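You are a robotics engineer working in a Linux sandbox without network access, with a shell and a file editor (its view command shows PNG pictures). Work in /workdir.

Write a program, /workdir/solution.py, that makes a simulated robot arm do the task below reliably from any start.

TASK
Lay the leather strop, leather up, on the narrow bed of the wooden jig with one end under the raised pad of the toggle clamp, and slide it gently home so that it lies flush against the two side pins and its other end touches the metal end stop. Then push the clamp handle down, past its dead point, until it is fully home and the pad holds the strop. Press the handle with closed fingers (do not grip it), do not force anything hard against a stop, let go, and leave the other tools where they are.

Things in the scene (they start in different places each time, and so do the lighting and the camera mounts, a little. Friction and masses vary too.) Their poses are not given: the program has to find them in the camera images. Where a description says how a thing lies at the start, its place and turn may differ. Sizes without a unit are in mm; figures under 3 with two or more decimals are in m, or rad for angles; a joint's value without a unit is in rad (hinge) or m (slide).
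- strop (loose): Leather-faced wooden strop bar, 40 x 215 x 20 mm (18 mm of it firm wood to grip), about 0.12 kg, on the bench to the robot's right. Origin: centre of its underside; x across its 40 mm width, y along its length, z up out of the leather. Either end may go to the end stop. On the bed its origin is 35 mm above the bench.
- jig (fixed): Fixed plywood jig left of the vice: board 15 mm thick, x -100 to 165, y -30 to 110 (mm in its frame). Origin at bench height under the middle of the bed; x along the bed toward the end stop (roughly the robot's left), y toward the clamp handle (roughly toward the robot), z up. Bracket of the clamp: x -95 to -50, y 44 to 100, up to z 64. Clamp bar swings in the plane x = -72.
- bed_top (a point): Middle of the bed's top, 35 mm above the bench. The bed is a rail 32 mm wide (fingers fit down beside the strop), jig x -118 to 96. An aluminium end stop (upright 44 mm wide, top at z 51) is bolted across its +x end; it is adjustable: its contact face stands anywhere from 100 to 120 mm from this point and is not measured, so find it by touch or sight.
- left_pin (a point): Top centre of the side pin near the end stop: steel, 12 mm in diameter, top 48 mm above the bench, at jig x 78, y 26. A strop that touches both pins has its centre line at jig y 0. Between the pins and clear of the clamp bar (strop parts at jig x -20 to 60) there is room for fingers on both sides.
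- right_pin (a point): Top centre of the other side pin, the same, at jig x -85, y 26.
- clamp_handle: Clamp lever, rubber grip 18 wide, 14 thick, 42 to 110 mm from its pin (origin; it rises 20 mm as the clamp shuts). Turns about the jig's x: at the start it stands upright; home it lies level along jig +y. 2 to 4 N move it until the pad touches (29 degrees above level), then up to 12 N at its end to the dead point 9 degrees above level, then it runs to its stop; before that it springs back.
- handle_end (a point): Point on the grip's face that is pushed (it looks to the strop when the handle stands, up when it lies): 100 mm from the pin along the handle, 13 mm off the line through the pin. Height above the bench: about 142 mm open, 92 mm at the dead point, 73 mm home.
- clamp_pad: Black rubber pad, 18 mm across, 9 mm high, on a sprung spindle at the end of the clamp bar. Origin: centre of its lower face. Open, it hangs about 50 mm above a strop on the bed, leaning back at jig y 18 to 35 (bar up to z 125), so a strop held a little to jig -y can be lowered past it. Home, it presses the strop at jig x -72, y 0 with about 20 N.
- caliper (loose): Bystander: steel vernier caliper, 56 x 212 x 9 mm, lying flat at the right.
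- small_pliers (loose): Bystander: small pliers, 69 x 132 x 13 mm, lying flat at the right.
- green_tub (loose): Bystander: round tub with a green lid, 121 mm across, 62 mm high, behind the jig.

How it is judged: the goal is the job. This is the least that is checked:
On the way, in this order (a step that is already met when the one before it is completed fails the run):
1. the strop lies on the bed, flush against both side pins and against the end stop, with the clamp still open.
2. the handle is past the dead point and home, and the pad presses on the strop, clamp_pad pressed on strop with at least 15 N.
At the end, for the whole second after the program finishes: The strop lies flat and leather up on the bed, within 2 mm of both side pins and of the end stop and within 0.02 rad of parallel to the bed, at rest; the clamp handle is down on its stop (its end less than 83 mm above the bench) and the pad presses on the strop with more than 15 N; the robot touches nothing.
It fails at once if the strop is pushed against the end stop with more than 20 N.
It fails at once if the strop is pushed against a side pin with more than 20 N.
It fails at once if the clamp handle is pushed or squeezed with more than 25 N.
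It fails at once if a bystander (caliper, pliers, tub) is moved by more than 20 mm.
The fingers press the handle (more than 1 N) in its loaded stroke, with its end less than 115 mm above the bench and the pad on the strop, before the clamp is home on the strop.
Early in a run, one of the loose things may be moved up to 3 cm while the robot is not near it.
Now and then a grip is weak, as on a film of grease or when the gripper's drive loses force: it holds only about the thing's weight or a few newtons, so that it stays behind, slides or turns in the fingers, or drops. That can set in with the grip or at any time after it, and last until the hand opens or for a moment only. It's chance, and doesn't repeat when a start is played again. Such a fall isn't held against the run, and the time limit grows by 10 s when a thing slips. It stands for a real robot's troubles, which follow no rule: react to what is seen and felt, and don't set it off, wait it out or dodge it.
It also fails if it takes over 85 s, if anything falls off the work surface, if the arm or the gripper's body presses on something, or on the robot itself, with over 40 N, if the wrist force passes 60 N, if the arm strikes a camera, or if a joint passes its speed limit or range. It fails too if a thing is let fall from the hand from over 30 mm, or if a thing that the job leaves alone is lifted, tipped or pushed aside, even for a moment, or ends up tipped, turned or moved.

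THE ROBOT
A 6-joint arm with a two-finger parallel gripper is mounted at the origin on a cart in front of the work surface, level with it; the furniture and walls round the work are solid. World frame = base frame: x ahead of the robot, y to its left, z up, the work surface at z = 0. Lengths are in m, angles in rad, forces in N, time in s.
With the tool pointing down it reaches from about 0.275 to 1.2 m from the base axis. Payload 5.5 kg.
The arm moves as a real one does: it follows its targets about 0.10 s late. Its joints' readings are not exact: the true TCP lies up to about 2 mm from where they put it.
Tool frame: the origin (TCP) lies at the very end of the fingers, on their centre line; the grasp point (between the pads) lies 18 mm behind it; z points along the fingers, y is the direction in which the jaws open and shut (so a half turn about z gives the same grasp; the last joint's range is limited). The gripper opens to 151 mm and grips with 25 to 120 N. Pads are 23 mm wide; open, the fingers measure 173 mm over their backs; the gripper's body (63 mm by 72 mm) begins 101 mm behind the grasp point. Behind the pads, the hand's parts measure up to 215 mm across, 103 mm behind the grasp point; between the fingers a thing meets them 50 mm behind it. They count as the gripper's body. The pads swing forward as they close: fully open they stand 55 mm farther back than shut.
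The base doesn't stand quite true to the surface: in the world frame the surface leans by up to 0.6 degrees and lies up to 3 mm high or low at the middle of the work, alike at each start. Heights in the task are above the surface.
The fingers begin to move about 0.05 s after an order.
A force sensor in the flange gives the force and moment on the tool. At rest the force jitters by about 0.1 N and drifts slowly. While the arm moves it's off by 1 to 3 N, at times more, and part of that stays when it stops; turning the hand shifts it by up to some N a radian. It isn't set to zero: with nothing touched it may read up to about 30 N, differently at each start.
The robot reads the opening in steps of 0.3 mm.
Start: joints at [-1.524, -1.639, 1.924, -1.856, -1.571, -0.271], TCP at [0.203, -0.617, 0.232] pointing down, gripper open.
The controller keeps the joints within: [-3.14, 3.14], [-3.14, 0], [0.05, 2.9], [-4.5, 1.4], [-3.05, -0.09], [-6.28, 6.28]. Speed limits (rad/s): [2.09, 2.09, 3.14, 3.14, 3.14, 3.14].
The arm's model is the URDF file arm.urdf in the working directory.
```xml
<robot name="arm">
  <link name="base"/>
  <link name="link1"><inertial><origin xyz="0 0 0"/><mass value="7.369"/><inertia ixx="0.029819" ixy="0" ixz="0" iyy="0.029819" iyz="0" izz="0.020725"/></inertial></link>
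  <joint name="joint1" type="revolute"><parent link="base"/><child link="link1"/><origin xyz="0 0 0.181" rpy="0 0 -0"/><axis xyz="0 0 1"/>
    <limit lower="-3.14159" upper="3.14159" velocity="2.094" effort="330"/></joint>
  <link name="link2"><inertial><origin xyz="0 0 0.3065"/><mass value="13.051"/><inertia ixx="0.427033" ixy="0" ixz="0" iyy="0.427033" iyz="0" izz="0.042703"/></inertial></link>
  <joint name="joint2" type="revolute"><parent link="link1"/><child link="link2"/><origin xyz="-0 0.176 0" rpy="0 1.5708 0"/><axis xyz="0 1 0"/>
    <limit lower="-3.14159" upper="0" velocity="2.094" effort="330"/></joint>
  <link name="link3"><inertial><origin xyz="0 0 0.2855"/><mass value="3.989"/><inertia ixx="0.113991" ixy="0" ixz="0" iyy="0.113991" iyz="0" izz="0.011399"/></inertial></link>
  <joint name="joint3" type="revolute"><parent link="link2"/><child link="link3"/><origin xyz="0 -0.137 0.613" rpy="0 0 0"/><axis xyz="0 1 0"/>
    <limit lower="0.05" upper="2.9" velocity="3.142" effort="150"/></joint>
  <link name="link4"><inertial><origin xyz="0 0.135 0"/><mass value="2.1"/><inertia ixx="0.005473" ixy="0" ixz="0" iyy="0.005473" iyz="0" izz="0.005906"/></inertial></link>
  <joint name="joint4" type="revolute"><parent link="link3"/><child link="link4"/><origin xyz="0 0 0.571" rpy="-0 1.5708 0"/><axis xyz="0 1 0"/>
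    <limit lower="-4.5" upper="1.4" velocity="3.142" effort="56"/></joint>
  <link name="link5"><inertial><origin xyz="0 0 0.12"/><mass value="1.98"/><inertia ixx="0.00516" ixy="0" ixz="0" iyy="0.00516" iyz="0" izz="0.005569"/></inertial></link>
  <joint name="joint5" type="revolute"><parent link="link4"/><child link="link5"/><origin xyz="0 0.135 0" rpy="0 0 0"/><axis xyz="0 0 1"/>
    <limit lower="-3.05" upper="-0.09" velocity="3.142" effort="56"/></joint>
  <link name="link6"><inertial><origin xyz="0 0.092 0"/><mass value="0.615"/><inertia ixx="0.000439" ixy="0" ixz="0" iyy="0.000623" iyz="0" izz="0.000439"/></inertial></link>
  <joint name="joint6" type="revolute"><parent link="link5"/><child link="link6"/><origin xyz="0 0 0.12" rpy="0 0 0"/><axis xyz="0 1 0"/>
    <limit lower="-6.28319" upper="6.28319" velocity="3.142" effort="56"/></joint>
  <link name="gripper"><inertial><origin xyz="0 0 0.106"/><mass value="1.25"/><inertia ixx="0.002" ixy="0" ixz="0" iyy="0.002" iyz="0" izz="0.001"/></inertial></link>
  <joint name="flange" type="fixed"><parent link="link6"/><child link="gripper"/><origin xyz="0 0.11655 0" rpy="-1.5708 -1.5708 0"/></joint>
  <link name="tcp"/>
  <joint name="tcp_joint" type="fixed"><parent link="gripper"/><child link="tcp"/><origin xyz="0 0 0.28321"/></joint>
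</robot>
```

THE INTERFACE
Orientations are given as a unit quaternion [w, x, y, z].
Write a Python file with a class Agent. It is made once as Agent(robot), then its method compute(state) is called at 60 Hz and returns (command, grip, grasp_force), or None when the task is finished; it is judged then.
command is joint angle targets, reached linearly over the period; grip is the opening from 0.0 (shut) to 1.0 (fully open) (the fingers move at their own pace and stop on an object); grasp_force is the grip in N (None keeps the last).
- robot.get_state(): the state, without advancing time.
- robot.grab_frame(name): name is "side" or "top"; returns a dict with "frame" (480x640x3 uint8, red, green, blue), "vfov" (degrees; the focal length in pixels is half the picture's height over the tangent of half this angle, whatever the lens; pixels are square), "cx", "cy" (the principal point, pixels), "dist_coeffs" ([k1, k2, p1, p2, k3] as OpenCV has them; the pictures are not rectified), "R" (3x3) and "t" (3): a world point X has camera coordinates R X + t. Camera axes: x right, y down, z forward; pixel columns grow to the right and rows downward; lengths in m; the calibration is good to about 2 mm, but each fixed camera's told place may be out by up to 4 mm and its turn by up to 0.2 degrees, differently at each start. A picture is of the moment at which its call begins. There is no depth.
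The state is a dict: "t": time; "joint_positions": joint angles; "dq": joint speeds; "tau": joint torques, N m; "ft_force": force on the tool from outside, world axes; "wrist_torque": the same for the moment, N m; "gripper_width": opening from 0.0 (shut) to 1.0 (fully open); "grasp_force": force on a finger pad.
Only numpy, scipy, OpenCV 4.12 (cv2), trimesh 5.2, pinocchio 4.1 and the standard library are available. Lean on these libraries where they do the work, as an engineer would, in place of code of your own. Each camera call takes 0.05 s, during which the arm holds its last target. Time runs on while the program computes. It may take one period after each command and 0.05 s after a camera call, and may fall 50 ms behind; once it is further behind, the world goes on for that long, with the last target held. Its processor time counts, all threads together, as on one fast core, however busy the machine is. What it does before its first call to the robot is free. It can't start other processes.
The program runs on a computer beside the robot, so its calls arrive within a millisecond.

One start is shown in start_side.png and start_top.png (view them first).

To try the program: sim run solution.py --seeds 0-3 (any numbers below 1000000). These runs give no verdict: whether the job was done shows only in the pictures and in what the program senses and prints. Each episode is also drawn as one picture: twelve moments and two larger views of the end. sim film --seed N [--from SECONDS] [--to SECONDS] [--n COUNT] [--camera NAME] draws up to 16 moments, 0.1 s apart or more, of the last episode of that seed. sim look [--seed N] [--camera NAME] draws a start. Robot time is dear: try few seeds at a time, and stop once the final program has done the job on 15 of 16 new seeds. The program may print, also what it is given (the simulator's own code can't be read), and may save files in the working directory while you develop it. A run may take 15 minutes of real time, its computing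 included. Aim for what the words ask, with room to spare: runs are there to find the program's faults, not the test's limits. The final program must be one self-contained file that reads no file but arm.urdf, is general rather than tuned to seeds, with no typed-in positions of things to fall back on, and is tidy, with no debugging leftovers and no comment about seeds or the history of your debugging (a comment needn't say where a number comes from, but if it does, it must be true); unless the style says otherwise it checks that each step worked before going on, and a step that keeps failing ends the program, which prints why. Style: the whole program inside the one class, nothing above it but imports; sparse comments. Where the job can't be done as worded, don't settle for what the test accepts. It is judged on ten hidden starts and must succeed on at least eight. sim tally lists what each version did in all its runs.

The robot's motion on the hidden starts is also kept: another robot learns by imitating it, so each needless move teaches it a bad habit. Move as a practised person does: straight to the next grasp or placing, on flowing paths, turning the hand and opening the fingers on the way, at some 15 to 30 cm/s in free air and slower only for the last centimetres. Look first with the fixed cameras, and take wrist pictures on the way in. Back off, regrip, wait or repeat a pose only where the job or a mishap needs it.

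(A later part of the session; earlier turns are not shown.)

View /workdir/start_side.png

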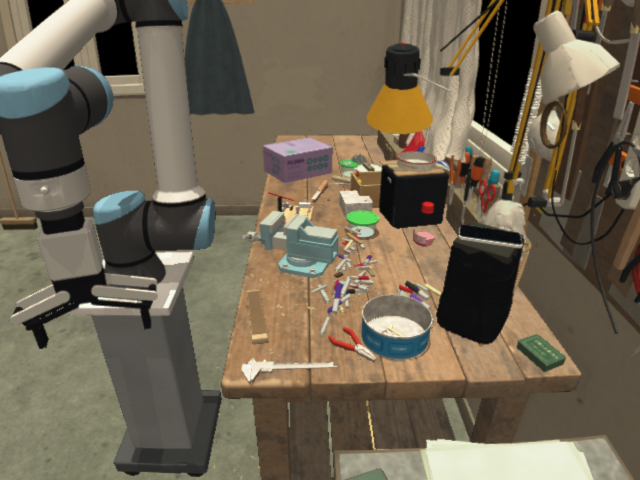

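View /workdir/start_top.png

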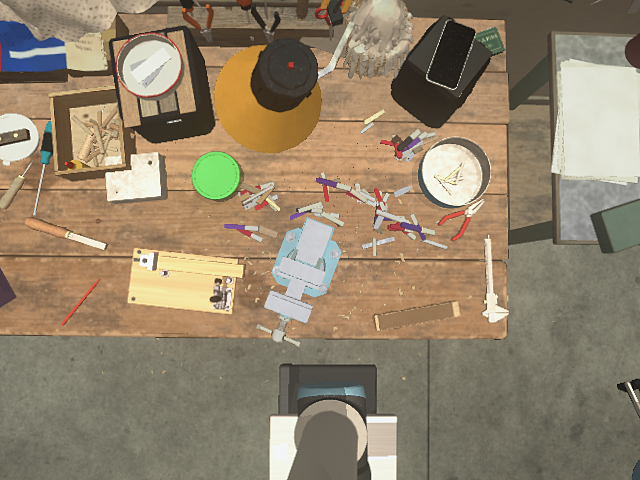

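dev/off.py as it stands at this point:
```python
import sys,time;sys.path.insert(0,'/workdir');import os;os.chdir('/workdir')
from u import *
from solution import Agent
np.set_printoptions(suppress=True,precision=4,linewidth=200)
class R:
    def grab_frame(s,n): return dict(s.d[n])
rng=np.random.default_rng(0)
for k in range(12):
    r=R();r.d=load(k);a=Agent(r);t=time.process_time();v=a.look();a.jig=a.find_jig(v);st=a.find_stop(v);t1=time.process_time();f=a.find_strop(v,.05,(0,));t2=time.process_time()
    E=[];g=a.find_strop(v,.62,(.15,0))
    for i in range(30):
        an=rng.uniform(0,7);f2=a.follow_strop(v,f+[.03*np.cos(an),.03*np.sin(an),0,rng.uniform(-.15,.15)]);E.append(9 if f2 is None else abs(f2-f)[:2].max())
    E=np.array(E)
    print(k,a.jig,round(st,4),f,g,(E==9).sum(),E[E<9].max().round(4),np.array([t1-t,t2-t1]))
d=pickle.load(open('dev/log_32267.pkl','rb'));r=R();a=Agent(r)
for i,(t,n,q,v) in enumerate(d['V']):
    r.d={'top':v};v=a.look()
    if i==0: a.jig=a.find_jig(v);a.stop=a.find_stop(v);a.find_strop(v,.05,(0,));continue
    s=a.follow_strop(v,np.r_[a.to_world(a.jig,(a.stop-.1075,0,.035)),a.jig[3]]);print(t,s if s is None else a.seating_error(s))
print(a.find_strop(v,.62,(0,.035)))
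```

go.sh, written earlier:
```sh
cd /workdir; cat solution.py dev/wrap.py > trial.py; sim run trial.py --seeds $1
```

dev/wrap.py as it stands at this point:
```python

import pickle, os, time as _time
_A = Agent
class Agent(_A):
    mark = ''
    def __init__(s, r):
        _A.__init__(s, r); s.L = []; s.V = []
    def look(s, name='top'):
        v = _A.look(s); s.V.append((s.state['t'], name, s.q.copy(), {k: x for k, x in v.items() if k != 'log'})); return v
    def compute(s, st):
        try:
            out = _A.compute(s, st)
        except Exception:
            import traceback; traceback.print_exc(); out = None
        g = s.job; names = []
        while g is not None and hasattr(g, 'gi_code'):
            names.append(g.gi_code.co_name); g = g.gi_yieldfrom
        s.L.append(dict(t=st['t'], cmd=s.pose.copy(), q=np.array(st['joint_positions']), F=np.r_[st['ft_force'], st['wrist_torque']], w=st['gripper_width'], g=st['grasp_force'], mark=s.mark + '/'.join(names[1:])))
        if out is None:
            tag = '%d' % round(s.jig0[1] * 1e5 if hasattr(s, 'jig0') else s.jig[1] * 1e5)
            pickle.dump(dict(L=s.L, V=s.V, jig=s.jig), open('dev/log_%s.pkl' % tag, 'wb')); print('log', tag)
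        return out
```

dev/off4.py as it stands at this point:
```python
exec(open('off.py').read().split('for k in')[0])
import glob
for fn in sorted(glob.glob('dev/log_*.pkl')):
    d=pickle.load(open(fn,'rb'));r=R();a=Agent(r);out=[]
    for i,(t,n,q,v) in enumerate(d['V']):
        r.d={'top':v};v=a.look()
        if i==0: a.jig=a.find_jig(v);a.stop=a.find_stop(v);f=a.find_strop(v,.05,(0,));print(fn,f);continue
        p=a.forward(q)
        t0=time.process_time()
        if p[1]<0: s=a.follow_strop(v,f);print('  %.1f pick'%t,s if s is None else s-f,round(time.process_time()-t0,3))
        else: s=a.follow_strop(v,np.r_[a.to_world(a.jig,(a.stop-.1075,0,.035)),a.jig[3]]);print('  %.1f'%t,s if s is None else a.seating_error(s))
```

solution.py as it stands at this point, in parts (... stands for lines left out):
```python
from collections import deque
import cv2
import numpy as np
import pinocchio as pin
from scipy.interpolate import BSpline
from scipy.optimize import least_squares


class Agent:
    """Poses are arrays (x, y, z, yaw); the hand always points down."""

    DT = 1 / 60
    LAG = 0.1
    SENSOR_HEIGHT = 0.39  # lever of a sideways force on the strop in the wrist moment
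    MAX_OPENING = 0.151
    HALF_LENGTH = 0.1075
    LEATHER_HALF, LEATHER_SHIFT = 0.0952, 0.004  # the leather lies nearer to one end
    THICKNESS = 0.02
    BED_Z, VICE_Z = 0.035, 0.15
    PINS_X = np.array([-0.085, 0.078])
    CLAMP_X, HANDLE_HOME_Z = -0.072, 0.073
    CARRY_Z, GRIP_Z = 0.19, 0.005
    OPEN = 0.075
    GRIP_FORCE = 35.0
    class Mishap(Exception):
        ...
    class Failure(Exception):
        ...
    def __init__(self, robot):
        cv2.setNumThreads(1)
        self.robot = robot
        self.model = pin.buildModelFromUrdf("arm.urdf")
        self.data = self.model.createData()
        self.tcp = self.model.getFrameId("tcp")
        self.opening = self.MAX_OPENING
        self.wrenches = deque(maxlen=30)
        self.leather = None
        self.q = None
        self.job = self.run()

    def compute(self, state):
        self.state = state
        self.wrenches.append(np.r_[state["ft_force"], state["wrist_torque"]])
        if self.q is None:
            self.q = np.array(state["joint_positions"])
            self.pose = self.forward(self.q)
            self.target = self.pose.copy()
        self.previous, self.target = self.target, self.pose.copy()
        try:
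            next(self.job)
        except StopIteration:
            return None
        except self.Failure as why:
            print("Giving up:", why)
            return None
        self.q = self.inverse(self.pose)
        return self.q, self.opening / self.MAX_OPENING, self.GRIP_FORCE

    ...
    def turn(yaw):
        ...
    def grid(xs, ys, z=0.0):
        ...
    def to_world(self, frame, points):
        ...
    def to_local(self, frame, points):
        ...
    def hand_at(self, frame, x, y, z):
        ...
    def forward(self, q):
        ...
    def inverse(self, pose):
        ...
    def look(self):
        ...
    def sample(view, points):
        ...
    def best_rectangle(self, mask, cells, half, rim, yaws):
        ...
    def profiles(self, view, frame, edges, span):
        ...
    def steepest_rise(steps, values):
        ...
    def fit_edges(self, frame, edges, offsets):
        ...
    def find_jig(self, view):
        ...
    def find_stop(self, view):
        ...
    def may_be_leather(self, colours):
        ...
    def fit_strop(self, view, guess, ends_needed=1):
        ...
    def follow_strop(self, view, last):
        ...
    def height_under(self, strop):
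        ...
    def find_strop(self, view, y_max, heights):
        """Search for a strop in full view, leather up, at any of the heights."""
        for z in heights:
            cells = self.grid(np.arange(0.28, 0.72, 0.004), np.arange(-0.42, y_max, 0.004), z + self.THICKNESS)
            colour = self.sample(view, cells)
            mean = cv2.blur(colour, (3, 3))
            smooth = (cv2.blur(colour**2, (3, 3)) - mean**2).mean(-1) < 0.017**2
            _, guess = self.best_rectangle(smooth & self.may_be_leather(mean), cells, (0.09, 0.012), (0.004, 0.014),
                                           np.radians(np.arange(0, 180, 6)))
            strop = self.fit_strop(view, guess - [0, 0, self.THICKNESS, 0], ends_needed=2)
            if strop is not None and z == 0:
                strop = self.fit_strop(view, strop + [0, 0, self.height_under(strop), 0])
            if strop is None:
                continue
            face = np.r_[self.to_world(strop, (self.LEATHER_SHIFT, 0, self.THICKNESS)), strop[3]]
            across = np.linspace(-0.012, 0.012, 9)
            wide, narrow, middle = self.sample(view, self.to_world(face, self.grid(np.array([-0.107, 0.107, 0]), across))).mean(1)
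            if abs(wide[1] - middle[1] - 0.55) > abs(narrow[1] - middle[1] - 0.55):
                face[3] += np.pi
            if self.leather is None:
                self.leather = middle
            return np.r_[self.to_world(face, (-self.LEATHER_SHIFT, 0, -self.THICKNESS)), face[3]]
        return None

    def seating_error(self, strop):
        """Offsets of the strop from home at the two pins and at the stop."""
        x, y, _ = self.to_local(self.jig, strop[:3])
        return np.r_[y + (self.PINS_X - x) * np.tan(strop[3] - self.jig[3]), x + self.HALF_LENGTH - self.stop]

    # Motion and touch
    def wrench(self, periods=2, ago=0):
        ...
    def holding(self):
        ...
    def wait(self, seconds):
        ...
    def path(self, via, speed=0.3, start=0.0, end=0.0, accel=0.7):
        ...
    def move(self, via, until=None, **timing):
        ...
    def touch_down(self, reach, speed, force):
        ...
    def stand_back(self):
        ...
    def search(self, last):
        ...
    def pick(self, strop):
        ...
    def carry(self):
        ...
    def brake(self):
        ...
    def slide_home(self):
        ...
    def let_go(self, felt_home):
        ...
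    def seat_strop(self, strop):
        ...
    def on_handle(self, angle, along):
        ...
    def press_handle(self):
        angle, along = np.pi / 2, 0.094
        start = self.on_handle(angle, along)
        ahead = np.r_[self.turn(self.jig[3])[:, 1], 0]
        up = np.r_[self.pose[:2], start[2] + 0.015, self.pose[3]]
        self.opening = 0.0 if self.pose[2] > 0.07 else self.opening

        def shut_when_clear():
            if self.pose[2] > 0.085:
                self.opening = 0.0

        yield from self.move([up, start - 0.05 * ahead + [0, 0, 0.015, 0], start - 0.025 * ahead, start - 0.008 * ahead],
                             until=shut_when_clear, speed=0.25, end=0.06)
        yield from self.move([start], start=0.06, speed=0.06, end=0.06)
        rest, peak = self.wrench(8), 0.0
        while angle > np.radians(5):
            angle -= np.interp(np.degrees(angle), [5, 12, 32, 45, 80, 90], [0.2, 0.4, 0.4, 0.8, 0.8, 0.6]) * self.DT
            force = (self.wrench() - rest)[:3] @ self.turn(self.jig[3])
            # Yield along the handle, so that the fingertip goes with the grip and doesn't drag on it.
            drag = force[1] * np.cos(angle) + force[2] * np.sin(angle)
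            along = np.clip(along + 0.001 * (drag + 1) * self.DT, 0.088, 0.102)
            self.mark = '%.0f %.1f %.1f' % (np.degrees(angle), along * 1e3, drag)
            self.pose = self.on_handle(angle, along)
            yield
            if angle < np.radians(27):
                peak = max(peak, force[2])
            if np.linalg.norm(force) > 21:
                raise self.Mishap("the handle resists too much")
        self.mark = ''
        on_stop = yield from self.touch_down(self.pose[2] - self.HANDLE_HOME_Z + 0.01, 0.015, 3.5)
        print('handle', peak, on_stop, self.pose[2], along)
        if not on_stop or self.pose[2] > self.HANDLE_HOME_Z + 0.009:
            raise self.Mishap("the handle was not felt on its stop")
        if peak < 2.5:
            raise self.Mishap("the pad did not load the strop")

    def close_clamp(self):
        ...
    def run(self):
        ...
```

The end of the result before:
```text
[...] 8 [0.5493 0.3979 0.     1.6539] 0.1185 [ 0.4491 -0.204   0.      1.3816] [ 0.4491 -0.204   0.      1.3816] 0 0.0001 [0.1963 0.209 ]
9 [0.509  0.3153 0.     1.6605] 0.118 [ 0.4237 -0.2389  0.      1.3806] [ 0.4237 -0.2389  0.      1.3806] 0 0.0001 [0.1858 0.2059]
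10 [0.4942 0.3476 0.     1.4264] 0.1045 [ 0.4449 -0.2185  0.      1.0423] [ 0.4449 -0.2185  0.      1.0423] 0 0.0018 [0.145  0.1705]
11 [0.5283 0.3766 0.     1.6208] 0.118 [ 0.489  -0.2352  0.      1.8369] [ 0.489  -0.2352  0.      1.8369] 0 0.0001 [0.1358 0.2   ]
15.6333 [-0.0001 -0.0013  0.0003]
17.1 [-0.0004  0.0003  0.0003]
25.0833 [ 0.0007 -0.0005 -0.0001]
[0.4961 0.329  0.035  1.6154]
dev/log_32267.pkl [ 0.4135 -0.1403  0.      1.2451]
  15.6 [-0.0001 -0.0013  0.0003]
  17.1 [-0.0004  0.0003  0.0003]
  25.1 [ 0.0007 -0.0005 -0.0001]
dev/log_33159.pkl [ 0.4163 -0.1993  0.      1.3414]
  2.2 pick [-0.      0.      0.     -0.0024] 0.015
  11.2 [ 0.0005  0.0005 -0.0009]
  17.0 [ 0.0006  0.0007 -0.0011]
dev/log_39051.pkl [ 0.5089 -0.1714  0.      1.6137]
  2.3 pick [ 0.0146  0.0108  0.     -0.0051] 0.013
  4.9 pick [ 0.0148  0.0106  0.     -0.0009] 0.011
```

```bash
cd /workdir; sed 's/\[0.2, 0.4, 0.4, 0.8, 0.8, 0.6\]/[0.12]*6/; s/along + 0.001 \* (drag + 1) \* self.DT, 0.088, 0.102/along + 0.0018 * drag * self.DT, 0.080, 0.108/' solution.py > trial.py; cat dev/wrap.py >> trial.py; sim run trial.py --seeds 2; cd dev; python3 pl.py 39051 12 27 10 | cut -c1-120
```

```text
seed 2: ran (28.6 s, 0.32 s of it while the program computed)
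  peaks (forces smoothed over 0.04 s; joint_speed as a share of its limit): {'wrist_N': 10.92, 'joint_speed': 0.27}
  printed:
    seen [-0.0011  0.0017 -0.0003] felt 0.0008 0.0028 0.0058
    handle 7.248989156549033 True 0.07117958204508618 0.09799137352230121
    final [ 0.0002  0.0002 -0.0001]
    log 39051
seed 2 drawn, picture: /workdir/pics/film_16_2.png
1 run
12.00 [-4.46  2.76 60.51] [-4.4   3.07 47.12] [-1.19  0.3  -0.96] [-0.02  0.13  0.03] 65.1 0.0 [1.  1.  1.6]close_clamp/
12.17 [-7.17  2.8  96.84] [-5.2   3.1  71.04] [ 0.5  -0.21 -3.09] [-0.02  0.1   0.02] 65.1 0.0 [1.  1.  1.6]close_clamp/
12.33 [-17.19   2.95 135.11] [ -9.73   2.77 110.4 ] [ 0.01 -0.34  0.3 ] [-0.02  0.04  0.02] 45.3 0.0 [1.  1.  1.6]close_
12.50 [-35.04   3.21 150.77] [-22.54   2.52 142.77] [-1.6  -0.19  1.44] [-0.02  0.06  0.02] 18.6 0.0 [1.  1.  1.6]close_
12.67 [-61.67   6.12 149.49] [-43.34   3.25 150.94] [-0.04 -0.11  0.91] [-0.06 -0.    0.02] 0.0 0.0 [1.  1.  1.6]close_c
12.83 [-72.    17.26 142.91] [-66.92   9.15 147.75] [-1.46 -0.19  0.93] [-0.08  0.43  0.02] -0.0 0.0 [1.  1.  1.6]close_
13.00 [-72.    37.96 136.42] [-71.93  24.3  140.  ] [-1.29 -0.13 -0.56] [-0.08  0.16  0.02] -0.0 0.0 [1.  1.  1.6]close_
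13.17 [-72.    49.76 136.  ] [-72.02  42.45 136.16] [-0.85  0.48  0.24] [0.1  0.14 0.02] 0.0 0.0 [1.  1.  1.6]close_clam
13.33 [-72.    54.93 136.35] [-72.    52.58 136.04] [-0.72  1.1  -0.26] [0.16 0.13 0.01] 0.0 0.0 89 94.0 -0.1close_clamp
13.50 [-72.    56.88 136.57] [-72.    55.47 136.5 ] [-0.91 -1.42 -1.33] [-0.62  0.09  0.03] -0.0 0.8 88 93.7 -1.3close_c
13.67 [-72.    58.83 137.05] [-71.98  57.26 136.85] [-1.08 -2.03  0.05] [-0.79  0.19  0.03] -0.0 1.0 87 93.7 0.2close_cl
13.83 [-72.    60.78 137.29] [-71.99  59.29 137.24] [-1.03 -1.85 -0.01] [-0.74  0.15  0.02] -0.0 0.9 86 93.5 -0.2close_c
14.00 [-72.    62.73 137.69] [-71.98  61.18 137.6 ] [-1.23 -1.49 -0.18] [-0.67  0.19  0.02] -0.0 0.8 85 93.5 -0.2close_c
14.17 [-72.    64.68 137.95] [-71.98  63.11 137.94] [-0.99 -2.15  0.54] [-0.69  0.19  0.02] -0.0 0.9 84 93.4 0.2close_cl
14.33 [-72.    66.64 138.29] [-71.98  65.06 138.28] [-0.41 -2.1  -0.35] [-0.84  0.18  0.01] -0.0 1.0 82 93.4 -0.5close_c
14.50 [-72.    68.59 138.53] [-71.97  66.99 138.52] [-1.23 -1.69  0.73] [-0.7   0.21  0.02] -0.0 0.9 81 93.4 0.6close_cl
14.67 [-72.    70.55 138.79] [-71.98  68.97 138.8 ] [-0.33 -2.19  0.47] [-0.79  0.19  0.02] -0.0 1.0 80 93.4 0.0close_cl
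14.83 [-72.    72.51 139.01] [-71.98  70.91 139.06] [-0.95 -1.41  0.37] [-0.69  0.2   0.01] -0.0 0.9 79 93.4 0.0close_cl
15.00 [-72.    74.46 139.14] [-71.98  72.85 139.26] [-0.82 -1.77  0.32] [-0.84  0.2   0.03] -0.0 1.1 78 93.4 -0.0close_c
15.17 [-72.    76.44 139.41] [-71.97  74.8  139.44] [-0.68 -1.28  0.51] [-0.76  0.21  0.02] -0.0 1.0 77 93.5 0.4close_cl
15.33 [-72.    78.38 139.47] [-71.98  76.79 139.61] [-0.6  -1.42  0.66] [-0.77  0.2   0.01] -0.0 1.0 76 93.5 0.2close_cl
15.50 [-72.    80.36 139.67] [-71.97  78.73 139.73] [-0.63 -1.55  0.89] [-0.77  0.22  0.01] -0.0 1.0 74 93.6 0.5close_cl
15.67 [-72.    82.31 139.7 ] [-71.98  80.71 139.87] [-0.56 -2.    0.65] [-0.78  0.22  0.01] -0.0 1.0 73 93.6 -0.1close_c
15.83 [-72.    84.28 139.8 ] [-71.97  82.66 139.94] [-0.82 -1.68  0.82] [-0.79  0.22  0.02] -0.0 1.0 72 93.8 0.3close_cl
16.00 [-72.    86.21 139.74] [-71.96  84.61 139.99] [-1.11 -1.51  0.82] [-0.77  0.23  0.02] -0.0 1.1 71 93.7 0.1close_cl
16.17 [-72.    88.21 139.86] [-71.98  86.54 140.03] [-1.07 -1.62  0.85] [-0.81  0.25  0.02] -0.0 1.1 70 93.9 0.2close_cl
16.33 [-72.    90.14 139.82] [-71.97  88.55 140.06] [-0.94 -2.01  0.92] [-0.79  0.23  0.02] -0.0 1.0 69 93.9 -0.0close_c
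16.50 [-72.    92.1  139.81] [-71.96  90.48 140.04] [-1.28 -2.26  0.6 ] [-0.8   0.25  0.02] -0.0 1.1 68 93.9 -0.2close_c
16.67 [-72.    94.   139.67] [-71.97  92.39 139.98] [-1.06 -1.9   0.53] [-0.83  0.26  0.02] -0.0 1.1 66 93.8 -0.2close_c
16.83 [-72.    95.96 139.65] [-71.97  94.3  139.9 ] [-1.31 -1.97  1.18] [-0.79  0.28  0.02] -0.0 1.1 65 93.9 0.3close_cl
17.00 [-72.    97.86 139.49] [-71.98  96.23 139.87] [-1.62 -2.24  0.54] [-0.86  0.27  0.01] -0.0 1.1 64 93.9 -0.6close_c
17.17 [-72.    99.77 139.34] [-71.95  98.1  139.7 ] [-1.41 -1.15  1.73] [-0.73  0.31  0.02] -0.0 1.2 63 93.9 0.8close_cl
17.33 [-72.   101.67 139.15] [-71.98 100.03 139.57] [-0.96 -1.97  0.95] [-0.93  0.29  0.02] -0.0 1.3 62 93.9 -0.2close_c
17.50 [-72.   103.58 138.96] [-71.95 101.91 139.38] [-1.47 -1.88  1.51] [-0.71  0.33  0.02] -0.0 1.2 61 94.0 0.3close_cl
17.67 [-72.   105.49 138.77] [-71.96 103.82 139.22] [-1.46 -1.97  1.12] [-0.9   0.33  0.03] -0.0 1.3 60 94.1 -0.1close_c
17.83 [-72.   107.36 138.48] [-71.95 105.67 138.97] [-1.18 -1.74  2.31] [-0.72  0.36  0.02] -0.0 1.4 58 94.1 0.7close_cl
18.00 [-72.   109.32 138.33] [-71.94 107.62 138.78] [-1.47 -2.08  1.56] [-0.89  0.35  0.03] -0.0 1.3 57 94.3 0.2close_cl
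18.17 [-72.   111.14 137.93] [-71.96 109.53 138.48] [-1.45 -2.1   2.11] [-0.77  0.36  0.03] -0.0 1.3 56 94.3 0.2close_cl
18.33 [-72.   113.11 137.74] [-71.96 111.39 138.19] [-1.24 -2.    2.04] [-0.81  0.37  0.02] -0.0 1.4 55 94.6 0.4close_cl
18.50 [-72.   114.89 137.26] [-71.96 113.26 137.9 ] [-0.75 -1.97  1.8 ] [-0.86  0.37  0.03] -0.0 1.4 54 94.6 -0.0close_c
18.67 [-72.   116.82 136.97] [-71.95 115.08 137.5 ] [-1.52 -1.75  2.87] [-0.66  0.42  0.03] -0.0 1.5 53 94.8 1.2close_cl
18.83 [-72.   118.6  136.47] [-71.95 116.98 137.17] [-1.31 -2.51  1.88] [-0.95  0.4   0.01] -0.0 1.5 51 94.9 -0.3close_c
19.00 [-72.   120.49 136.08] [-71.94 118.74 136.7 ] [-1.42 -1.29  3.1 ] [-0.58  0.47  0.02] -0.0 1.6 50 95.1 1.4close_cl
19.17 [-72.   122.32 135.56] [-71.95 120.65 136.33] [-1.39 -1.99  2.13] [-0.95  0.44  0.03] -0.0 1.5 49 95.3 0.0close_cl
19.33 [-72.   124.17 135.02] [-71.94 122.43 135.73] [-1.71 -1.22  3.85] [-0.52  0.51  0.03] -0.0 1.7 48 95.5 1.8close_cl
19.50 [-72.   126.04 134.48] [-71.94 124.34 135.28] [-1.66 -2.35  2.23] [-0.86  0.49  0.03] -0.0 1.6 47 95.8 -0.0close_c
19.67 [-72.   127.86 133.86] [-71.93 126.12 134.64] [-1.99 -1.1   4.3 ] [-0.47  0.55  0.03] -0.0 1.8 46 96.1 1.9close_cl
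19.83 [-72.   129.77 133.3 ] [-71.94 128.07 134.11] [-1.91 -2.06  2.24] [-0.9   0.51  0.03] -0.0 1.6 45 96.5 -0.1close_c
20.00 [-72.   131.45 132.49] [-71.95 129.84 133.38] [-2.03 -0.99  3.8 ] [-0.44  0.56  0.03] -0.0 1.7 43 96.6 1.5close_cl
20.17 [-72.   133.4  131.92] [-71.95 131.69 132.74] [-2.11 -1.69  2.48] [-0.79  0.55  0.03] -0.0 1.6 42 97.1 0.2close_cl
20.33 [-72.   134.91 130.93] [-71.95 133.4  131.95] [-2.12 -1.24  3.72] [-0.51  0.56  0.03] -0.0 1.8 41 97.0 1.1close_cl
20.50 [-72.   136.86 130.31] [-71.93 135.16 131.13] [-1.65 -1.33  2.98] [-0.61  0.55  0.04] -0.0 1.6 40 97.5 0.8close_cl
20.67 [-72.   138.26 129.2 ] [-71.96 136.88 130.28] [-1.73 -1.59  2.83] [-0.62  0.52  0.03] -0.0 1.6 39 97.3 0.1close_cl
20.83 [-72.   140.18 128.5 ] [-71.94 138.48 129.33] [-2.06 -0.5   3.69] [-0.32  0.59  0.04] -0.0 1.7 38 97.9 1.9close_cl
21.00 [-72.   141.53 127.34] [-71.98 140.25 128.48] [-1.58 -2.32  1.68] [-0.99  0.48  0.03] -0.0 1.3 37 97.7 -1.4close_c
21.17 [-72.   143.17 126.4 ] [-71.94 141.65 127.3 ] [-1.93  0.07  4.47] [-0.06  0.59  0.03] -0.0 1.7 35 98.0 2.3close_cl
21.33 [-72.   144.75 125.38] [-71.98 143.39 126.4 ] [-1.41 -2.04  1.56] [-0.97  0.49  0.03] -0.0 1.2 34 98.2 -1.1close_c
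21.50 [-72.   145.9  124.08] [-71.98 144.71 125.2 ] [-1.7  -1.05  2.85] [-0.38  0.54  0.02] -0.0 1.4 33 97.9 0.3close_cl
21.67 [-72.   147.58 123.1 ] [-71.98 146.14 124.02] [-1.9  -0.43  3.29] [-0.38  0.56  0.03] -0.0 1.4 32 98.3 1.1close_cl
21.83 [-72.   148.73 121.79] [-72.   147.64 122.96] [-2.16 -2.38  1.05] [-0.88  0.5   0.03] -0.0 1.0 31 98.1 -1.8close_c
22.00 [-72.   149.9  120.49] [-71.98 148.78 121.57] [-2.29 -0.7   2.99] [-0.21  0.56  0.03] -0.0 1.3 30 97.9 0.4close_cl
22.17 [-72.   151.26 119.22] [-72.   150.1  120.33] [-2.16 -0.77  2.36] [-0.42  0.54  0.04] -0.0 1.1 29 98.1 0.2close_cl
22.33 [-72.   152.39 117.68] [-71.99 151.36 118.91] [-1.94 -0.86  2.53] [-0.35  0.55  0.03] -0.0 1.1 27 98.0 -0.0close_c
22.50 [-72.   153.65 116.2 ] [-72.   152.57 117.38] [-2.36  0.02  2.41] [-0.17  0.58  0.04] -0.0 1.2 26 98.1 0.6close_cl
22.67 [-72.   154.99 114.75] [-71.95 153.67 116.07] [-2.58 -0.5   4.65] [-0.32  0.76  0.04] -0.0 2.2 25 98.4 1.2close_cl
22.83 [-72.   156.21 113.23] [-71.96 154.91 114.68] [-2.51 -1.3   3.96] [-0.8   0.78  0.02] -0.0 2.2 24 98.6 -0.1close_c
23.00 [-72.   157.32 111.64] [-71.91 155.91 113.23] [-3.06 -1.05  6.26] [-0.64  0.91  0.03] -0.0 2.9 23 98.6 0.9close_cl
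23.17 [-72.   158.49 110.07] [-71.92 157.04 111.7 ] [-3.18 -1.91  6.3 ] [-0.84  0.95  0.03] -0.0 3.1 22 98.8 0.3close_cl
23.33 [-72.   159.54 108.44] [-71.9  158.05 110.18] [-2.95 -1.97  7.15] [-0.85  1.05  0.03] -0.0 3.4 21 98.9 0.4close_cl
23.50 [-72.   160.42 106.75] [-71.93 159.1  108.49] [-3.19 -1.94  5.87] [-1.01  0.98  0.03] -0.0 2.8 19 98.8 -0.5close_c
23.67 [-72.   161.28 105.04] [-71.93 159.99 106.75] [-3.09 -1.2   6.48] [-0.63  1.04  0.04] -0.0 3.1 18 98.8 0.3close_cl
23.83 [-72.   162.19 103.34] [-71.96 160.95 105.02] [-3.25 -1.76  5.55] [-0.8   0.99  0.03] -0.0 2.6 17 98.8 -0.4close_c
24.00 [-72.   162.93 101.59] [-71.96 161.8  103.25] [-3.13 -1.23  5.46] [-0.62  1.01  0.03] -0.0 2.7 16 98.7 -0.0close_c
24.17 [-72.   163.63  99.82] [-71.97 162.61 101.45] [-2.66 -1.51  4.66] [-0.62  0.98  0.03] -0.0 2.3 15 98.6 -0.6close_c
24.33 [-72.   164.25  98.04] [-71.98 163.36  99.59] [-3.02 -0.63  4.71] [-0.38  0.94  0.03] -0.0 2.1 14 98.5 -0.0close_c
24.50 [-72.   164.95  96.27] [-72.   164.11  97.76] [-3.13 -0.89  3.75] [-0.43  0.93  0.03] -0.0 1.7 13 98.4 -0.3close_c
24.67 [-72.   165.47  94.45] [-72.03 164.79  95.91] [-3.27 -0.58  3.34] [-0.34  0.88  0.04] -0.0 1.5 11 98.3 -0.5close_c
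24.83 [-72.   166.05  92.65] [-72.05 165.38  94.05] [-2.5  -0.25  2.5 ] [-0.27  0.83  0.03] -0.0 1.1 10 98.2 -0.1close_c
25.00 [-72.   166.53  90.84] [-72.05 166.    92.2 ] [-2.13 -0.31  2.2 ] [-0.24  0.8   0.03] -0.0 0.9 9 98.1 -0.4close_cl
25.17 [-72.   166.98  88.93] [-72.05 166.55  90.3 ] [-1.98 -0.33  1.23] [-0.15  0.6   0.03] -0.0 0.6 8 98.0 -0.5close_cl
25.33 [-72.   167.41  87.01] [-72.04 167.04  88.34] [-1.92  0.42  0.6 ] [-0.01  0.43  0.02] -0.0 0.4 7 97.9 0.1close_cla
25.50 [-72.   167.95  85.1 ] [-72.02 167.57  86.38] [-0.98  0.92  0.6 ] [-0.03  0.17  0.01] -0.0 0.0 6 98.0 0.5close_cla
25.67 [-72.   168.25  82.95] [-72.   168.12  84.45] [-0.92  0.43  0.58] [0.01 0.14 0.03] 0.0 0.0 close_clamp/press_handl
25.83 [-72.   168.25  80.45] [-72.   168.25  82.12] [-0.97  0.42  0.39] [0.01 0.14 0.02] -0.0 0.0 close_clamp/press_hand
26.00 [-72.   168.25  77.95] [-71.99 168.25  79.62] [-0.94  0.17  0.42] [-0.    0.14  0.01] -0.0 0.0 close_clamp/press_h
26.17 [-72.   168.25  75.45] [-72.   168.25  77.11] [-1.25  0.2   0.  ] [0.   0.14 0.02] 0.0 0.0 close_clamp/press_handl
26.33 [-72.   168.25  72.95] [-72.01 168.25  74.61] [-0.75  0.75  0.42] [-0.02  0.14  0.02] 0.0 0.0 close_clamp/press_ha
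26.50 [-72.   168.25  70.45] [-72.   168.25  72.11] [-0.95  0.73  1.  ] [-0.    0.17  0.02] -0.0 0.5 close_clamp/press_h
26.67 [-72.   168.25  73.6 ] [-72.05 168.51  70.15] [-1.34  2.78  1.5 ] [0.87 0.11 0.01] -0.0 1.2 close_clamp/move
26.83 [-72.   168.25  92.85] [-72.15 168.55  78.35] [-0.96  0.55 -1.25] [-0.    0.14  0.02] -0.0 0.0 close_clamp/move
27.00 [-72.   168.25 111.63] [-71.96 168.18 100.33] [-0.32  1.5  -0.15] [-0.02  0.14  0.02] -0.0 0.0 close_clamp/move
```

```bash
cd /workdir; python3 - <<'E'
s=open('solution.py').read()
def rep(a,b):
    global s
    assert s.count(a)==1,a
    s=s.replace(a,b)
rep("""            self.target = self.pose.copy()
        self.previous, self.target = self.target, self.pose.copy()
""","")
rep("""        self.leather = None
        self.q = None
""","""        self.state = self.q = self.pose = None
        self.bench = self.leather = None  # log colours
        self.jig = self.felt_jig = self.stop = self.strop = None
        self.yaw_in_hand = 0.0
""")
rep('''    """Poses are arrays (x, y, z, yaw); the hand always points down."""''','''    """Seats the strop on the jig by touch and shuts the toggle clamp.

    Poses are arrays (x, y, z, yaw); the hand always points down. The strop's x runs along it, toward
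    the end that the leather comes nearest. The job is a generator that yields once per period.
    """''')
rep("LEATHER_HALF, LEATHER_SHIFT = 0.0952, 0.004  # the leather lies nearer to one end","LEATHER_HALF, LEATHER_SHIFT = 0.0952, 0.004")
a=s.index("            across = np.linspace(-0.012");b=s.index("            if self.leather is None:\n                self.leather = middle")
s=s[:a]+'''            spots = self.grid(np.array([-0.107, -0.1, 0, 0.1, 0.107]), np.linspace(-0.012, 0.012, 9))
            rear_tip, rear, middle, front, front_tip = self.sample(view, self.to_world(face, spots)).mean(1)
            if np.linalg.norm(rear_tip - rear) > np.linalg.norm(front_tip - front):
                face[3] += np.pi
'''+s[b:]
a=s.index("    def seating_error")
s=s[:a]+'''    def lies_flush(self, strop):
        x, y, _ = self.to_local(self.jig, strop[:3])
        gaps = np.r_[y + (self.PINS_X - x) * np.tan(strop[3] - self.jig[3]), x + self.HALF_LENGTH - self.stop]
        return (abs(gaps) < [0.003, 0.005, 0.003]).all()

    # Motion and touch

    def wrench(self, periods=2, ago=0):
        recent = list(self.wrenches)
        return np.mean(recent[:len(recent) - ago][-periods:], axis=0)

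    def holding(self):
        return self.opening == 0 and 0.034 < self.state["gripper_width"] * self.MAX_OPENING < 0.044

    def wait(self, seconds):
        for _ in range(round(seconds / self.DT)):
            yield

'''+s[s.index("    def path("):s.index("    def move(")]+'''    def move(self, via, until=lambda: False, **timing):
        """Follow a path, stopping at a bump. Returns the velocity if `until` cuts it short, else None."""
        rest = self.wrench(6)
        for pose in self.path(via, **timing):
            velocity, self.pose = (pose - self.pose) / self.DT, pose
            yield
            if np.linalg.norm((self.wrench() - rest)[:3]) > 18:
                self.pose[:3] = self.forward(self.state["joint_positions"])[:3] + [0, 0, 0.003]
                yield from self.wait(0.3)
                raise self.Mishap("the hand bumped into something")
            if until():
                return velocity
        return None

    def brake(self, velocity):
        for share in np.linspace(1, 0, 10):
            self.pose = self.pose + share * velocity * self.DT
            yield

    def touch_down(self, reach, speed, force):
        """Sink until something bears the hand, then unload it. True on contact."""
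        rest = self.wrench(6)
        for _ in range(int(reach / speed / self.DT)):
            self.pose[2] -= speed * self.DT
            yield
            if (self.wrench(1) - rest)[2] > force:
                self.pose[2] = self.forward(self.state["joint_positions"])[2] + 0.0005
                return True
        return False

    # The strop

    def search(self):
        """Find the strop after a mishap, clearing the camera's view only if need be."""
        self.opening = self.OPEN
        if self.strop is not None:
            yield from self.wait(0.5)
            self.strop = self.follow_strop(self.look(), self.strop)
        if self.strop is None:
            up = np.r_[self.pose[:2], max(self.pose[2], self.CARRY_Z + 0.05), self.pose[3]]
            yield from self.move([up, up, np.r_[0.29, np.copysign(0.26, up[1]), up[2:]]])
            yield from self.wait(0.15)
            self.strop = self.find_strop(self.look(), 0.62, (0, self.VICE_Z))
        if self.strop is None:
            raise self.Failure("the strop is not to be seen lying flat and leather up")

    def approach(self):
        """Head for the strop and look again on the way in, in case it has moved. Returns the speed."""
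        grasp = self.hand_at(self.strop, 0, 0, self.GRIP_Z)
        velocity = yield from self.move([grasp + [0, 0, 0.125, 0], grasp + [0, 0, 0.06, 0], grasp],
                                        until=lambda: np.linalg.norm((self.pose - grasp)[:3]) < 0.1)
        self.strop = self.follow_strop(self.look(), self.strop)
        if self.strop is None:
            yield from self.brake(velocity)
            raise self.Mishap("the strop is no longer where it was seen")
        return np.linalg.norm(velocity[:3])

    def grip(self, speed):
        grasp = self.hand_at(self.strop, 0, 0, self.GRIP_Z)
        rise = np.array([0, 0, max(self.pose[2] - grasp[2], 0), 0])
        yield from self.move([grasp + (0.7 if speed else 1) * rise, grasp + 0.5 * rise, grasp], start=speed)
        rest = self.wrench(4)
        while self.opening > 0.032:
            self.opening -= (0.16 if self.opening > 0.046 else 0.06) * self.DT
            # The pads swing forward as they close, so give way upward.
            self.pose[2] += 0.001 * max((self.wrench() - rest)[2] - 4, 0) * self.DT
            yield
        self.opening = 0.0
        yield from self.wait(0.1)
        if not self.holding():
            raise self.Mishap("the fingers did not close on the strop")
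        self.yaw_in_hand = self.strop[3] - self.pose[3]

    def strop_under_hand(self):
        return np.r_[self.pose[:2], self.height_under(self.pose), self.pose[3] + self.yaw_in_hand]

    def carry(self):
        """Bring the strop over the vice and down on the bed, a little short of the pins and the stop."""
        x = self.stop - self.HALF_LENGTH - 0.012
        goal = self.hand_at(self.jig, x, -0.013, self.BED_Z + self.GRIP_Z + 0.009)
        if (abs(self.pose - goal) < [0.035, 0.035, 0.022, 0.2]).all():
            via = [np.r_[self.pose[:2], max(goal[2], self.pose[2] + 0.005), self.pose[3]], goal]
        else:
            first = np.r_[self.pose[:2], max(self.CARRY_Z, self.pose[2] + 0.03), self.pose[3]]
            last = self.hand_at(self.jig, x, -0.02, self.CARRY_Z)
            corner = (last - first) * 0.08 / max(np.linalg.norm((last - first)[:3]), 0.2)
            via = [first, first + corner, last - corner, last, last - [0, 0, 0.11, 0], goal + [0, 0, 0.01, 0], goal]
        velocity = yield from self.move(via, until=lambda: not self.holding(), end=0.013)
        on_bed = velocity is None and (yield from self.touch_down(0.024, 0.013, 6))
        self.strop = self.strop_under_hand()
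        if velocity is not None:
            yield from self.brake(velocity)
        if not self.holding():
            raise self.Mishap("the strop slipped out of the fingers")
        if not on_bed:
            raise self.Mishap("the bed was not felt under the strop")

    def slide_home(self):
        """Slide against both pins, then along them to the stop. True once all three bear lightly."""
        axes = self.turn(self.jig[3])
        rest = self.wrench(8, ago=5)
        yield from self.wait(0.15)
        creep, wanted = np.array([0.013, 0.013, 0.011]), np.array([1.0, 1.0, 2.5])
        touched, travel, settled = np.zeros(3, bool), np.zeros(3), 0
        for _ in range(round(6 / self.DT)):
            # The loads are taken from the moments, which are far less noisy than the forces.
            force, moment = (self.wrench(1) - rest).reshape(2, 3) @ axes
            pins = np.array([[1, 1], self.PINS_X - self.to_local(self.jig, self.pose[:3])[0]])
            loads = np.r_[np.linalg.solve(pins, [-moment[0] / self.SENSOR_HEIGHT, -moment[2]]),
                          moment[1] / self.SENSOR_HEIGHT]
            active = np.array([True, True, touched[:2].all()])
            new = active & ~touched & (loads > [1.5, 1.5, 2.5])
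            touched |= new
            step = active * np.where(touched, 0.0005 * (wanted - loads), creep) * self.DT - new * creep * self.LAG
            travel += step
            sideways, twist = np.linalg.solve(pins.T, step[:2])
            lift = 0.0005 * max(force[2] - 2, 0) * self.DT
            self.pose = self.pose + np.r_[axes @ [step[2], sideways, lift], twist]
            yield
            settled = settled + 1 if touched.all() and (abs(loads - wanted) < 0.7 * wanted).all() else 0
            if settled >= 8:
                return True
            if travel.max() > 0.028 or abs(travel[0] - travel[1]) > 0.008 or loads.max() > 16:
                break
        return False

    def let_go(self, felt_home):
        """Open the hand and check by sight that the strop lies home."""
        x, y, _ = self.to_local(self.jig, self.pose[:3])
        self.opening = self.OPEN - 0.01
        yield from self.wait(0.25)
        self.strop = self.strop_under_hand()
        seen = self.follow_strop(self.look(), self.strop)
        if not felt_home:
            raise self.Mishap("the pins and the stop were not all felt")
        if seen is None and abs(x + self.HALF_LENGTH - self.stop) > 0.008:
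            raise self.Mishap("the stop was felt in an unlikely place")
        if seen is not None and not self.lies_flush(seen):
            raise self.Mishap("the strop does not lie flush")
        twist = np.arctan(np.tan(self.pose[3] - self.jig[3]))
        self.felt_jig = np.r_[self.to_world(self.jig, (0, y, 0)), self.jig[3] + twist]

    def seat_strop(self):
        self.opening = self.OPEN
        for attempt in range(5):
            try:
                if attempt == 0 and self.strop is not None:
                    speed = yield from self.approach()
                    yield from self.grip(speed)
                elif not self.holding():
                    yield from self.search()
                    yield from self.grip(0.0)
                yield from self.carry()
                felt_home = yield from self.slide_home()
                yield from self.let_go(felt_home)
                return
            except self.Mishap as what:
                print(f"{self.state['t']:.1f} s: {what}")
        raise self.Failure("the strop could not be seated")

    # The clamp

    def on_handle(self, degrees, along):
        """Pose of the shut hand with its fingertip's edge on the grip, `along` from the handle's pin."""
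        angles = [9, 20, 29, 38, 50, 58, 70, 90]
        pin_y = np.interp(degrees, angles, [0.084, 0.0844, 0.0832, 0.0819, 0.0789, 0.0775, 0.0762, 0.075])
        pin_z = np.interp(degrees, angles, [0.0631, 0.0633, 0.0629, 0.0605, 0.0556, 0.0519, 0.0471, 0.042])
        c, s = np.cos(np.radians(degrees)), np.sin(np.radians(degrees))
        half_tip, face = 0.011, 0.013
        return self.hand_at(self.felt_jig, self.CLAMP_X, pin_y + along * c - face * s - half_tip, pin_z + along * s + face * c)

    def shut_when_clear(self):
        if self.pose[2] > self.BED_Z + 0.05:
            self.opening = 0.0

    def press_handle(self, headroom):
        """Push the handle over and down onto its stop. Returns the peak force of the loaded stroke."""
        degrees, along = 90.0, 0.093
        axes = self.turn(self.felt_jig[3])
        start, ahead = self.on_handle(degrees, along), np.r_[axes[:, 1], 0]
        up = np.r_[self.pose[:2], start[2] + headroom, self.pose[3]]
        yield from self.move([up, start - 0.05 * ahead + [0, 0, headroom, 0], start - 0.025 * ahead, start],
                             until=self.shut_when_clear, speed=0.25, end=0.05)
        rest, peak = self.wrench(8), 0.0
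        while degrees > 4:
            degrees -= np.interp(degrees, [4, 10, 28, 42, 80, 90], [10, 22, 22, 42, 42, 30]) * self.DT
            force = (self.wrench() - rest)[:3] @ axes
            # Give way along the handle: dragging the grip toward its pin would wedge the clamp.
            drag = force[1] * np.cos(np.radians(degrees)) + force[2] * np.sin(np.radians(degrees))
            along = np.clip(along + 0.001 * (drag + 1.2) * self.DT, 0.088, 0.101)
            self.pose = self.on_handle(degrees, along)
            yield
            if degrees < 26:
                peak = max(peak, force[2])
            if np.linalg.norm(force) > 20:
                raise self.Mishap("the handle resists too much")
        on_stop = yield from self.touch_down(self.pose[2] - self.HANDLE_HOME_Z + 0.012, 0.016, 3.5)
        if not on_stop or self.pose[2] > self.HANDLE_HOME_Z + 0.008:
            raise self.Mishap("the handle was not felt on its stop")
        return peak

    def close_clamp(self):
        for headroom in (0.015, 0.06, 0.06):
            try:
                peak = yield from self.press_handle(headroom)
                break
            except self.Mishap as what:
                print(f"{self.state['t']:.1f} s: {what}")
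        else:
            peak = None
        yield from self.move([self.pose + [0, 0, 0.05, 0]])
        if peak is None:
            raise self.Failure("the clamp could not be shut")
        if peak < 3.5:
            raise self.Failure("the clamp shut without loading the strop")

    def run(self):
        view = self.look()
        self.jig = self.find_jig(view)
        self.stop = self.find_stop(view)
        self.strop = self.find_strop(view, 0.05, (0,))
        yield from self.seat_strop()
        yield from self.close_clamp()
        seen = self.follow_strop(self.look(), self.strop)
        if seen is None or not self.lies_flush(seen):
            raise self.Failure("the clamped strop is not seen lying flush")
        print("The strop is seated and clamped.")
'''
rep("except self.Failure as why","except (self.Failure, self.Mishap) as why")
open('solution.py','w').write(s)
E
cat > dev/wrap.py <<'E'

import pickle
_A = Agent
class Agent(_A):
    def __init__(s, r):
        _A.__init__(s, r); s.L = []; s.V = []
    def look(s):
        v = _A.look(s); s.V.append((s.state['t'], 'top', s.q.copy(), {k: x for k, x in v.items() if k != 'log'})); return v
    def lies_flush(s, st):
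        x, y, _ = s.to_local(s.jig, st[:3])
        print('seen gaps', (1e3*np.r_[y + (s.PINS_X - x) * np.tan(st[3] - s.jig[3]), x + s.HALF_LENGTH - s.stop]).round(1))
        return _A.lies_flush(s, st)
    def approach(s):
        a = s.strop.copy(); r = yield from _A.approach(s)
        if abs(s.strop - a)[:2].max() > .002: print('moved', (s.strop - a).round(3))
        return r
    def let_go(s, f):
        print('felt', f, ((s.to_local(s.jig, s.pose[:3]) - [s.stop - .1075, 0, .04]) * 1e3).round(1), round(np.tan(s.pose[3] - s.jig[3]), 4))
        yield from _A.let_go(s, f)
    def peak(s, i):
        return np.linalg.norm(np.array([l['F'][:3] for l in s.L[i:]]) - s.L[i]['F'][:3], axis=1).max().round(1)
    def slide_home(s):
        i = len(s.L) + 9; r = yield from _A.slide_home(s); print('slide peak', s.peak(i), 'dur', round((len(s.L) - i) / 60, 1)); return r
    def press_handle(s, h):
        i = len(s.L); r = yield from _A.press_handle(s, h); print('handle peak', s.peak(i), 'load', round(r, 1), 'home z', round(s.pose[2] * 1e3, 1)); return r
    def compute(s, st):
        try:
            out = _A.compute(s, st)
        except Exception:
            import traceback; print(traceback.format_exc()); out = None
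        g = s.job; names = []
        while g is not None and hasattr(g, 'gi_code'):
            names.append(g.gi_code.co_name); g = g.gi_yieldfrom
        s.L.append(dict(t=st['t'], cmd=s.pose.copy(), q=np.array(st['joint_positions']), F=np.r_[st['ft_force'], st['wrist_torque']], w=st['gripper_width'], g=st['grasp_force'], mark='/'.join(n[:7] for n in names[-2:])))
        if out is None:
            tag = '%d' % round(s.jig[1] * 1e5)
            pickle.dump(dict(L=s.L, V=s.V, jig=s.jig), open('dev/log_%s.pkl' % tag, 'wb')); print('log', tag)
        return out
E
cd dev; sed -i 's/a.seating_error(s)/(a.lies_flush(s),a.to_local(a.jig,s[:3])-[a.stop-.1075,0,0])/' off.py off4.py; python3 off.py | cut -c1-130; bash go.sh 3-6
```

```text
0 [0.4965 0.3227 0.     1.621 ] 0.114 [ 0.4135 -0.1403  0.      1.2451] [ 0.4135 -0.1403  0.      1.2451] 0 0.0001 [0.2105 0.2161]
1 [0.551  0.3905 0.     1.4885] 0.1025 [ 0.5089 -0.1714  0.      1.6137] [ 0.5089 -0.1714  0.      1.6137] 0 0.0001 [0.1675 0.1786
2 [0.4654 0.3486 0.     1.5935] 0.104 [ 0.4925 -0.2337  0.      1.6253] [ 0.4925 -0.2337  0.      1.6253] 0 0.0001 [0.1541 0.1723]
3 [0.4887 0.3316 0.     1.6073] 0.118 [ 0.4163 -0.1993  0.      1.3414] [ 0.4163 -0.1993  0.      1.3414] 0 0.0001 [0.1694 0.1821]
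4 [0.5483 0.3212 0.     1.4408] 0.113 [ 0.4509 -0.2357  0.      1.8782] [ 0.4509 -0.2357  0.      1.8782] 0 0.0002 [0.152  0.2166]
5 [0.5298 0.3495 0.     1.5038] 0.1025 [ 0.4101 -0.1613  0.      1.632 ] [ 0.4101 -0.1613  0.      1.632 ] 0 0.0001 [0.1592 0.2011
6 [0.5267 0.3009 0.     1.5333] 0.12 [ 0.4947 -0.2312  0.      1.1316] [ 0.4947 -0.2312  0.      1.1316] 0 0.0002 [0.1327 0.1641]
7 [0.5386 0.3361 0.     1.4894] 0.1075 [ 0.4384 -0.2071  0.      0.9291] [ 0.4384 -0.2071  0.      0.9291] 0 0.0002 [0.1263 0.1796
8 [0.5493 0.3979 0.     1.6539] 0.1185 [ 0.4491 -0.204   0.      1.3816] [ 0.4491 -0.204   0.      1.3816] 0 0.0001 [0.1374 0.1719
9 [0.509  0.3153 0.     1.6605] 0.118 [ 0.4237 -0.2389  0.      1.3806] [ 0.4237 -0.2389  0.      1.3806] 0 0.0001 [0.203 0.185]
10 [0.4942 0.3476 0.     1.4264] 0.1045 [ 0.4449 -0.2185  0.      1.0423] [ 0.4449 -0.2185  0.      1.0423] 0 0.0018 [0.1599 0.205
11 [0.5283 0.3766 0.     1.6208] 0.118 [ 0.489  -0.2352  0.      1.8369] [ 0.489  -0.2352  0.      1.8369] 0 0.0001 [0.1763 0.2261
15.6333 (np.True_, array([ 0.0003, -0.0008,  0.035 ]))
17.1 (np.True_, array([0.0003, 0.    , 0.035 ]))
25.0833 (np.True_, array([-0.0001,  0.0001,  0.035 ]))
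[0.4961 0.329  0.035  1.6154]
seed 3: ran (33.81 s, 0.17 s of it while the program computed)
  peaks (forces smoothed over 0.04 s; joint_speed as a share of its limit): {'wrist_N': 12.95, 'joint_speed': 0.29}
  printed:
    moved [ 0.021 -0.008  0.     0.006]
    slide peak 8.4 dur 2.7
    felt True [ 0.5 -1.3 -3. ] 0.0067
    seen gaps [-1.3  0.9 24.4]
    11.6 s: the strop does not lie flush
    slide peak 4.2 dur 1.5
    felt False [-12.    1.4   1.6] 0.0496
    17.9 s: the pins and the stop were not all felt
    slide peak 3.9 dur 1.5
    felt False [-12.    2.3   1.1] 0.0499
    22.7 s: the pins and the stop were not all felt
    slide peak 4.3 dur 1.6
    felt False [-12.    2.5   1.1] 0.0498
    27.6 s: the pins and the stop were not all felt
    slide peak 4.7 dur 1.6
    felt False [-12.    2.5   1.2] 0.0499
    32.5 s: the pins and the stop were not all felt
    Giving up: the strop could not be seated
    log 34863
seed 4: ran (26.03 s, 0.5 s of it while the program computed)
  peaks (forces smoothed over 0.04 s; joint_speed as a share of its limit): {'wrist_N': 22.48, 'joint_speed': 0.3}
  printed:
    slide peak 3.4 dur 3.1
    felt True [ 6.5 -4.4 -9.2] 0.0088
    seen gaps [-0.5 -0.2 26.6]
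    12.2 s: the strop does not lie flush
    14.3 s: the hand bumped into something
    slide peak 4.6 dur 1.5
    felt True [-11.9  -2.9   3.3] 0.0157
    seen gaps [0.8 0.  5.6]
    18.9 s: the strop does not lie flush
    21.0 s: the strop slipped out of the fingers
    Giving up: the strop is not to be seen lying flat and leather up
    log 32125
seed 5: ran (18.51 s, 0.12 s of it while the program computed)
  peaks (forces smoothed over 0.04 s; joint_speed as a share of its limit): {'wrist_N': 10.3, 'joint_speed': 0.34}
  printed:
    slide peak 9.0 dur 2.9
    felt True [ 2.7 -1.1 -3. ] 0.0055
    handle peak 11.4 load 11.7 home z 72.1
    seen gaps [-0.9 -0.5 -0.7]
    The strop is seated and clamped.
    log 34947
seed 6: ran (18.65 s, 0.1 s of it while the program computed)
  peaks (forces smoothed over 0.04 s; joint_speed as a share of its limit): {'wrist_N': 11.53, 'joint_speed': 0.3}
  printed:
    slide peak 7.6 dur 3.0
    felt True [ 2.2 -0.2 -2.8] 0.0086
    seen gaps [ 0.6 -1.7  0.4]
    handle peak 11.6 load 12.0 home z 72.6
    seen gaps [0.6 0.2 0.5]
    The strop is seated and clamped.
    log 30086
seed 3 drawn, picture: /workdir/pics/film_20_3.png
seed 4 drawn, picture: /workdir/pics/film_20_4.png
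seed 5 drawn, picture: /workdir/pics/film_20_5.png
seed 6 drawn, picture: /workdir/pics/film_20_6.png
4 run
```

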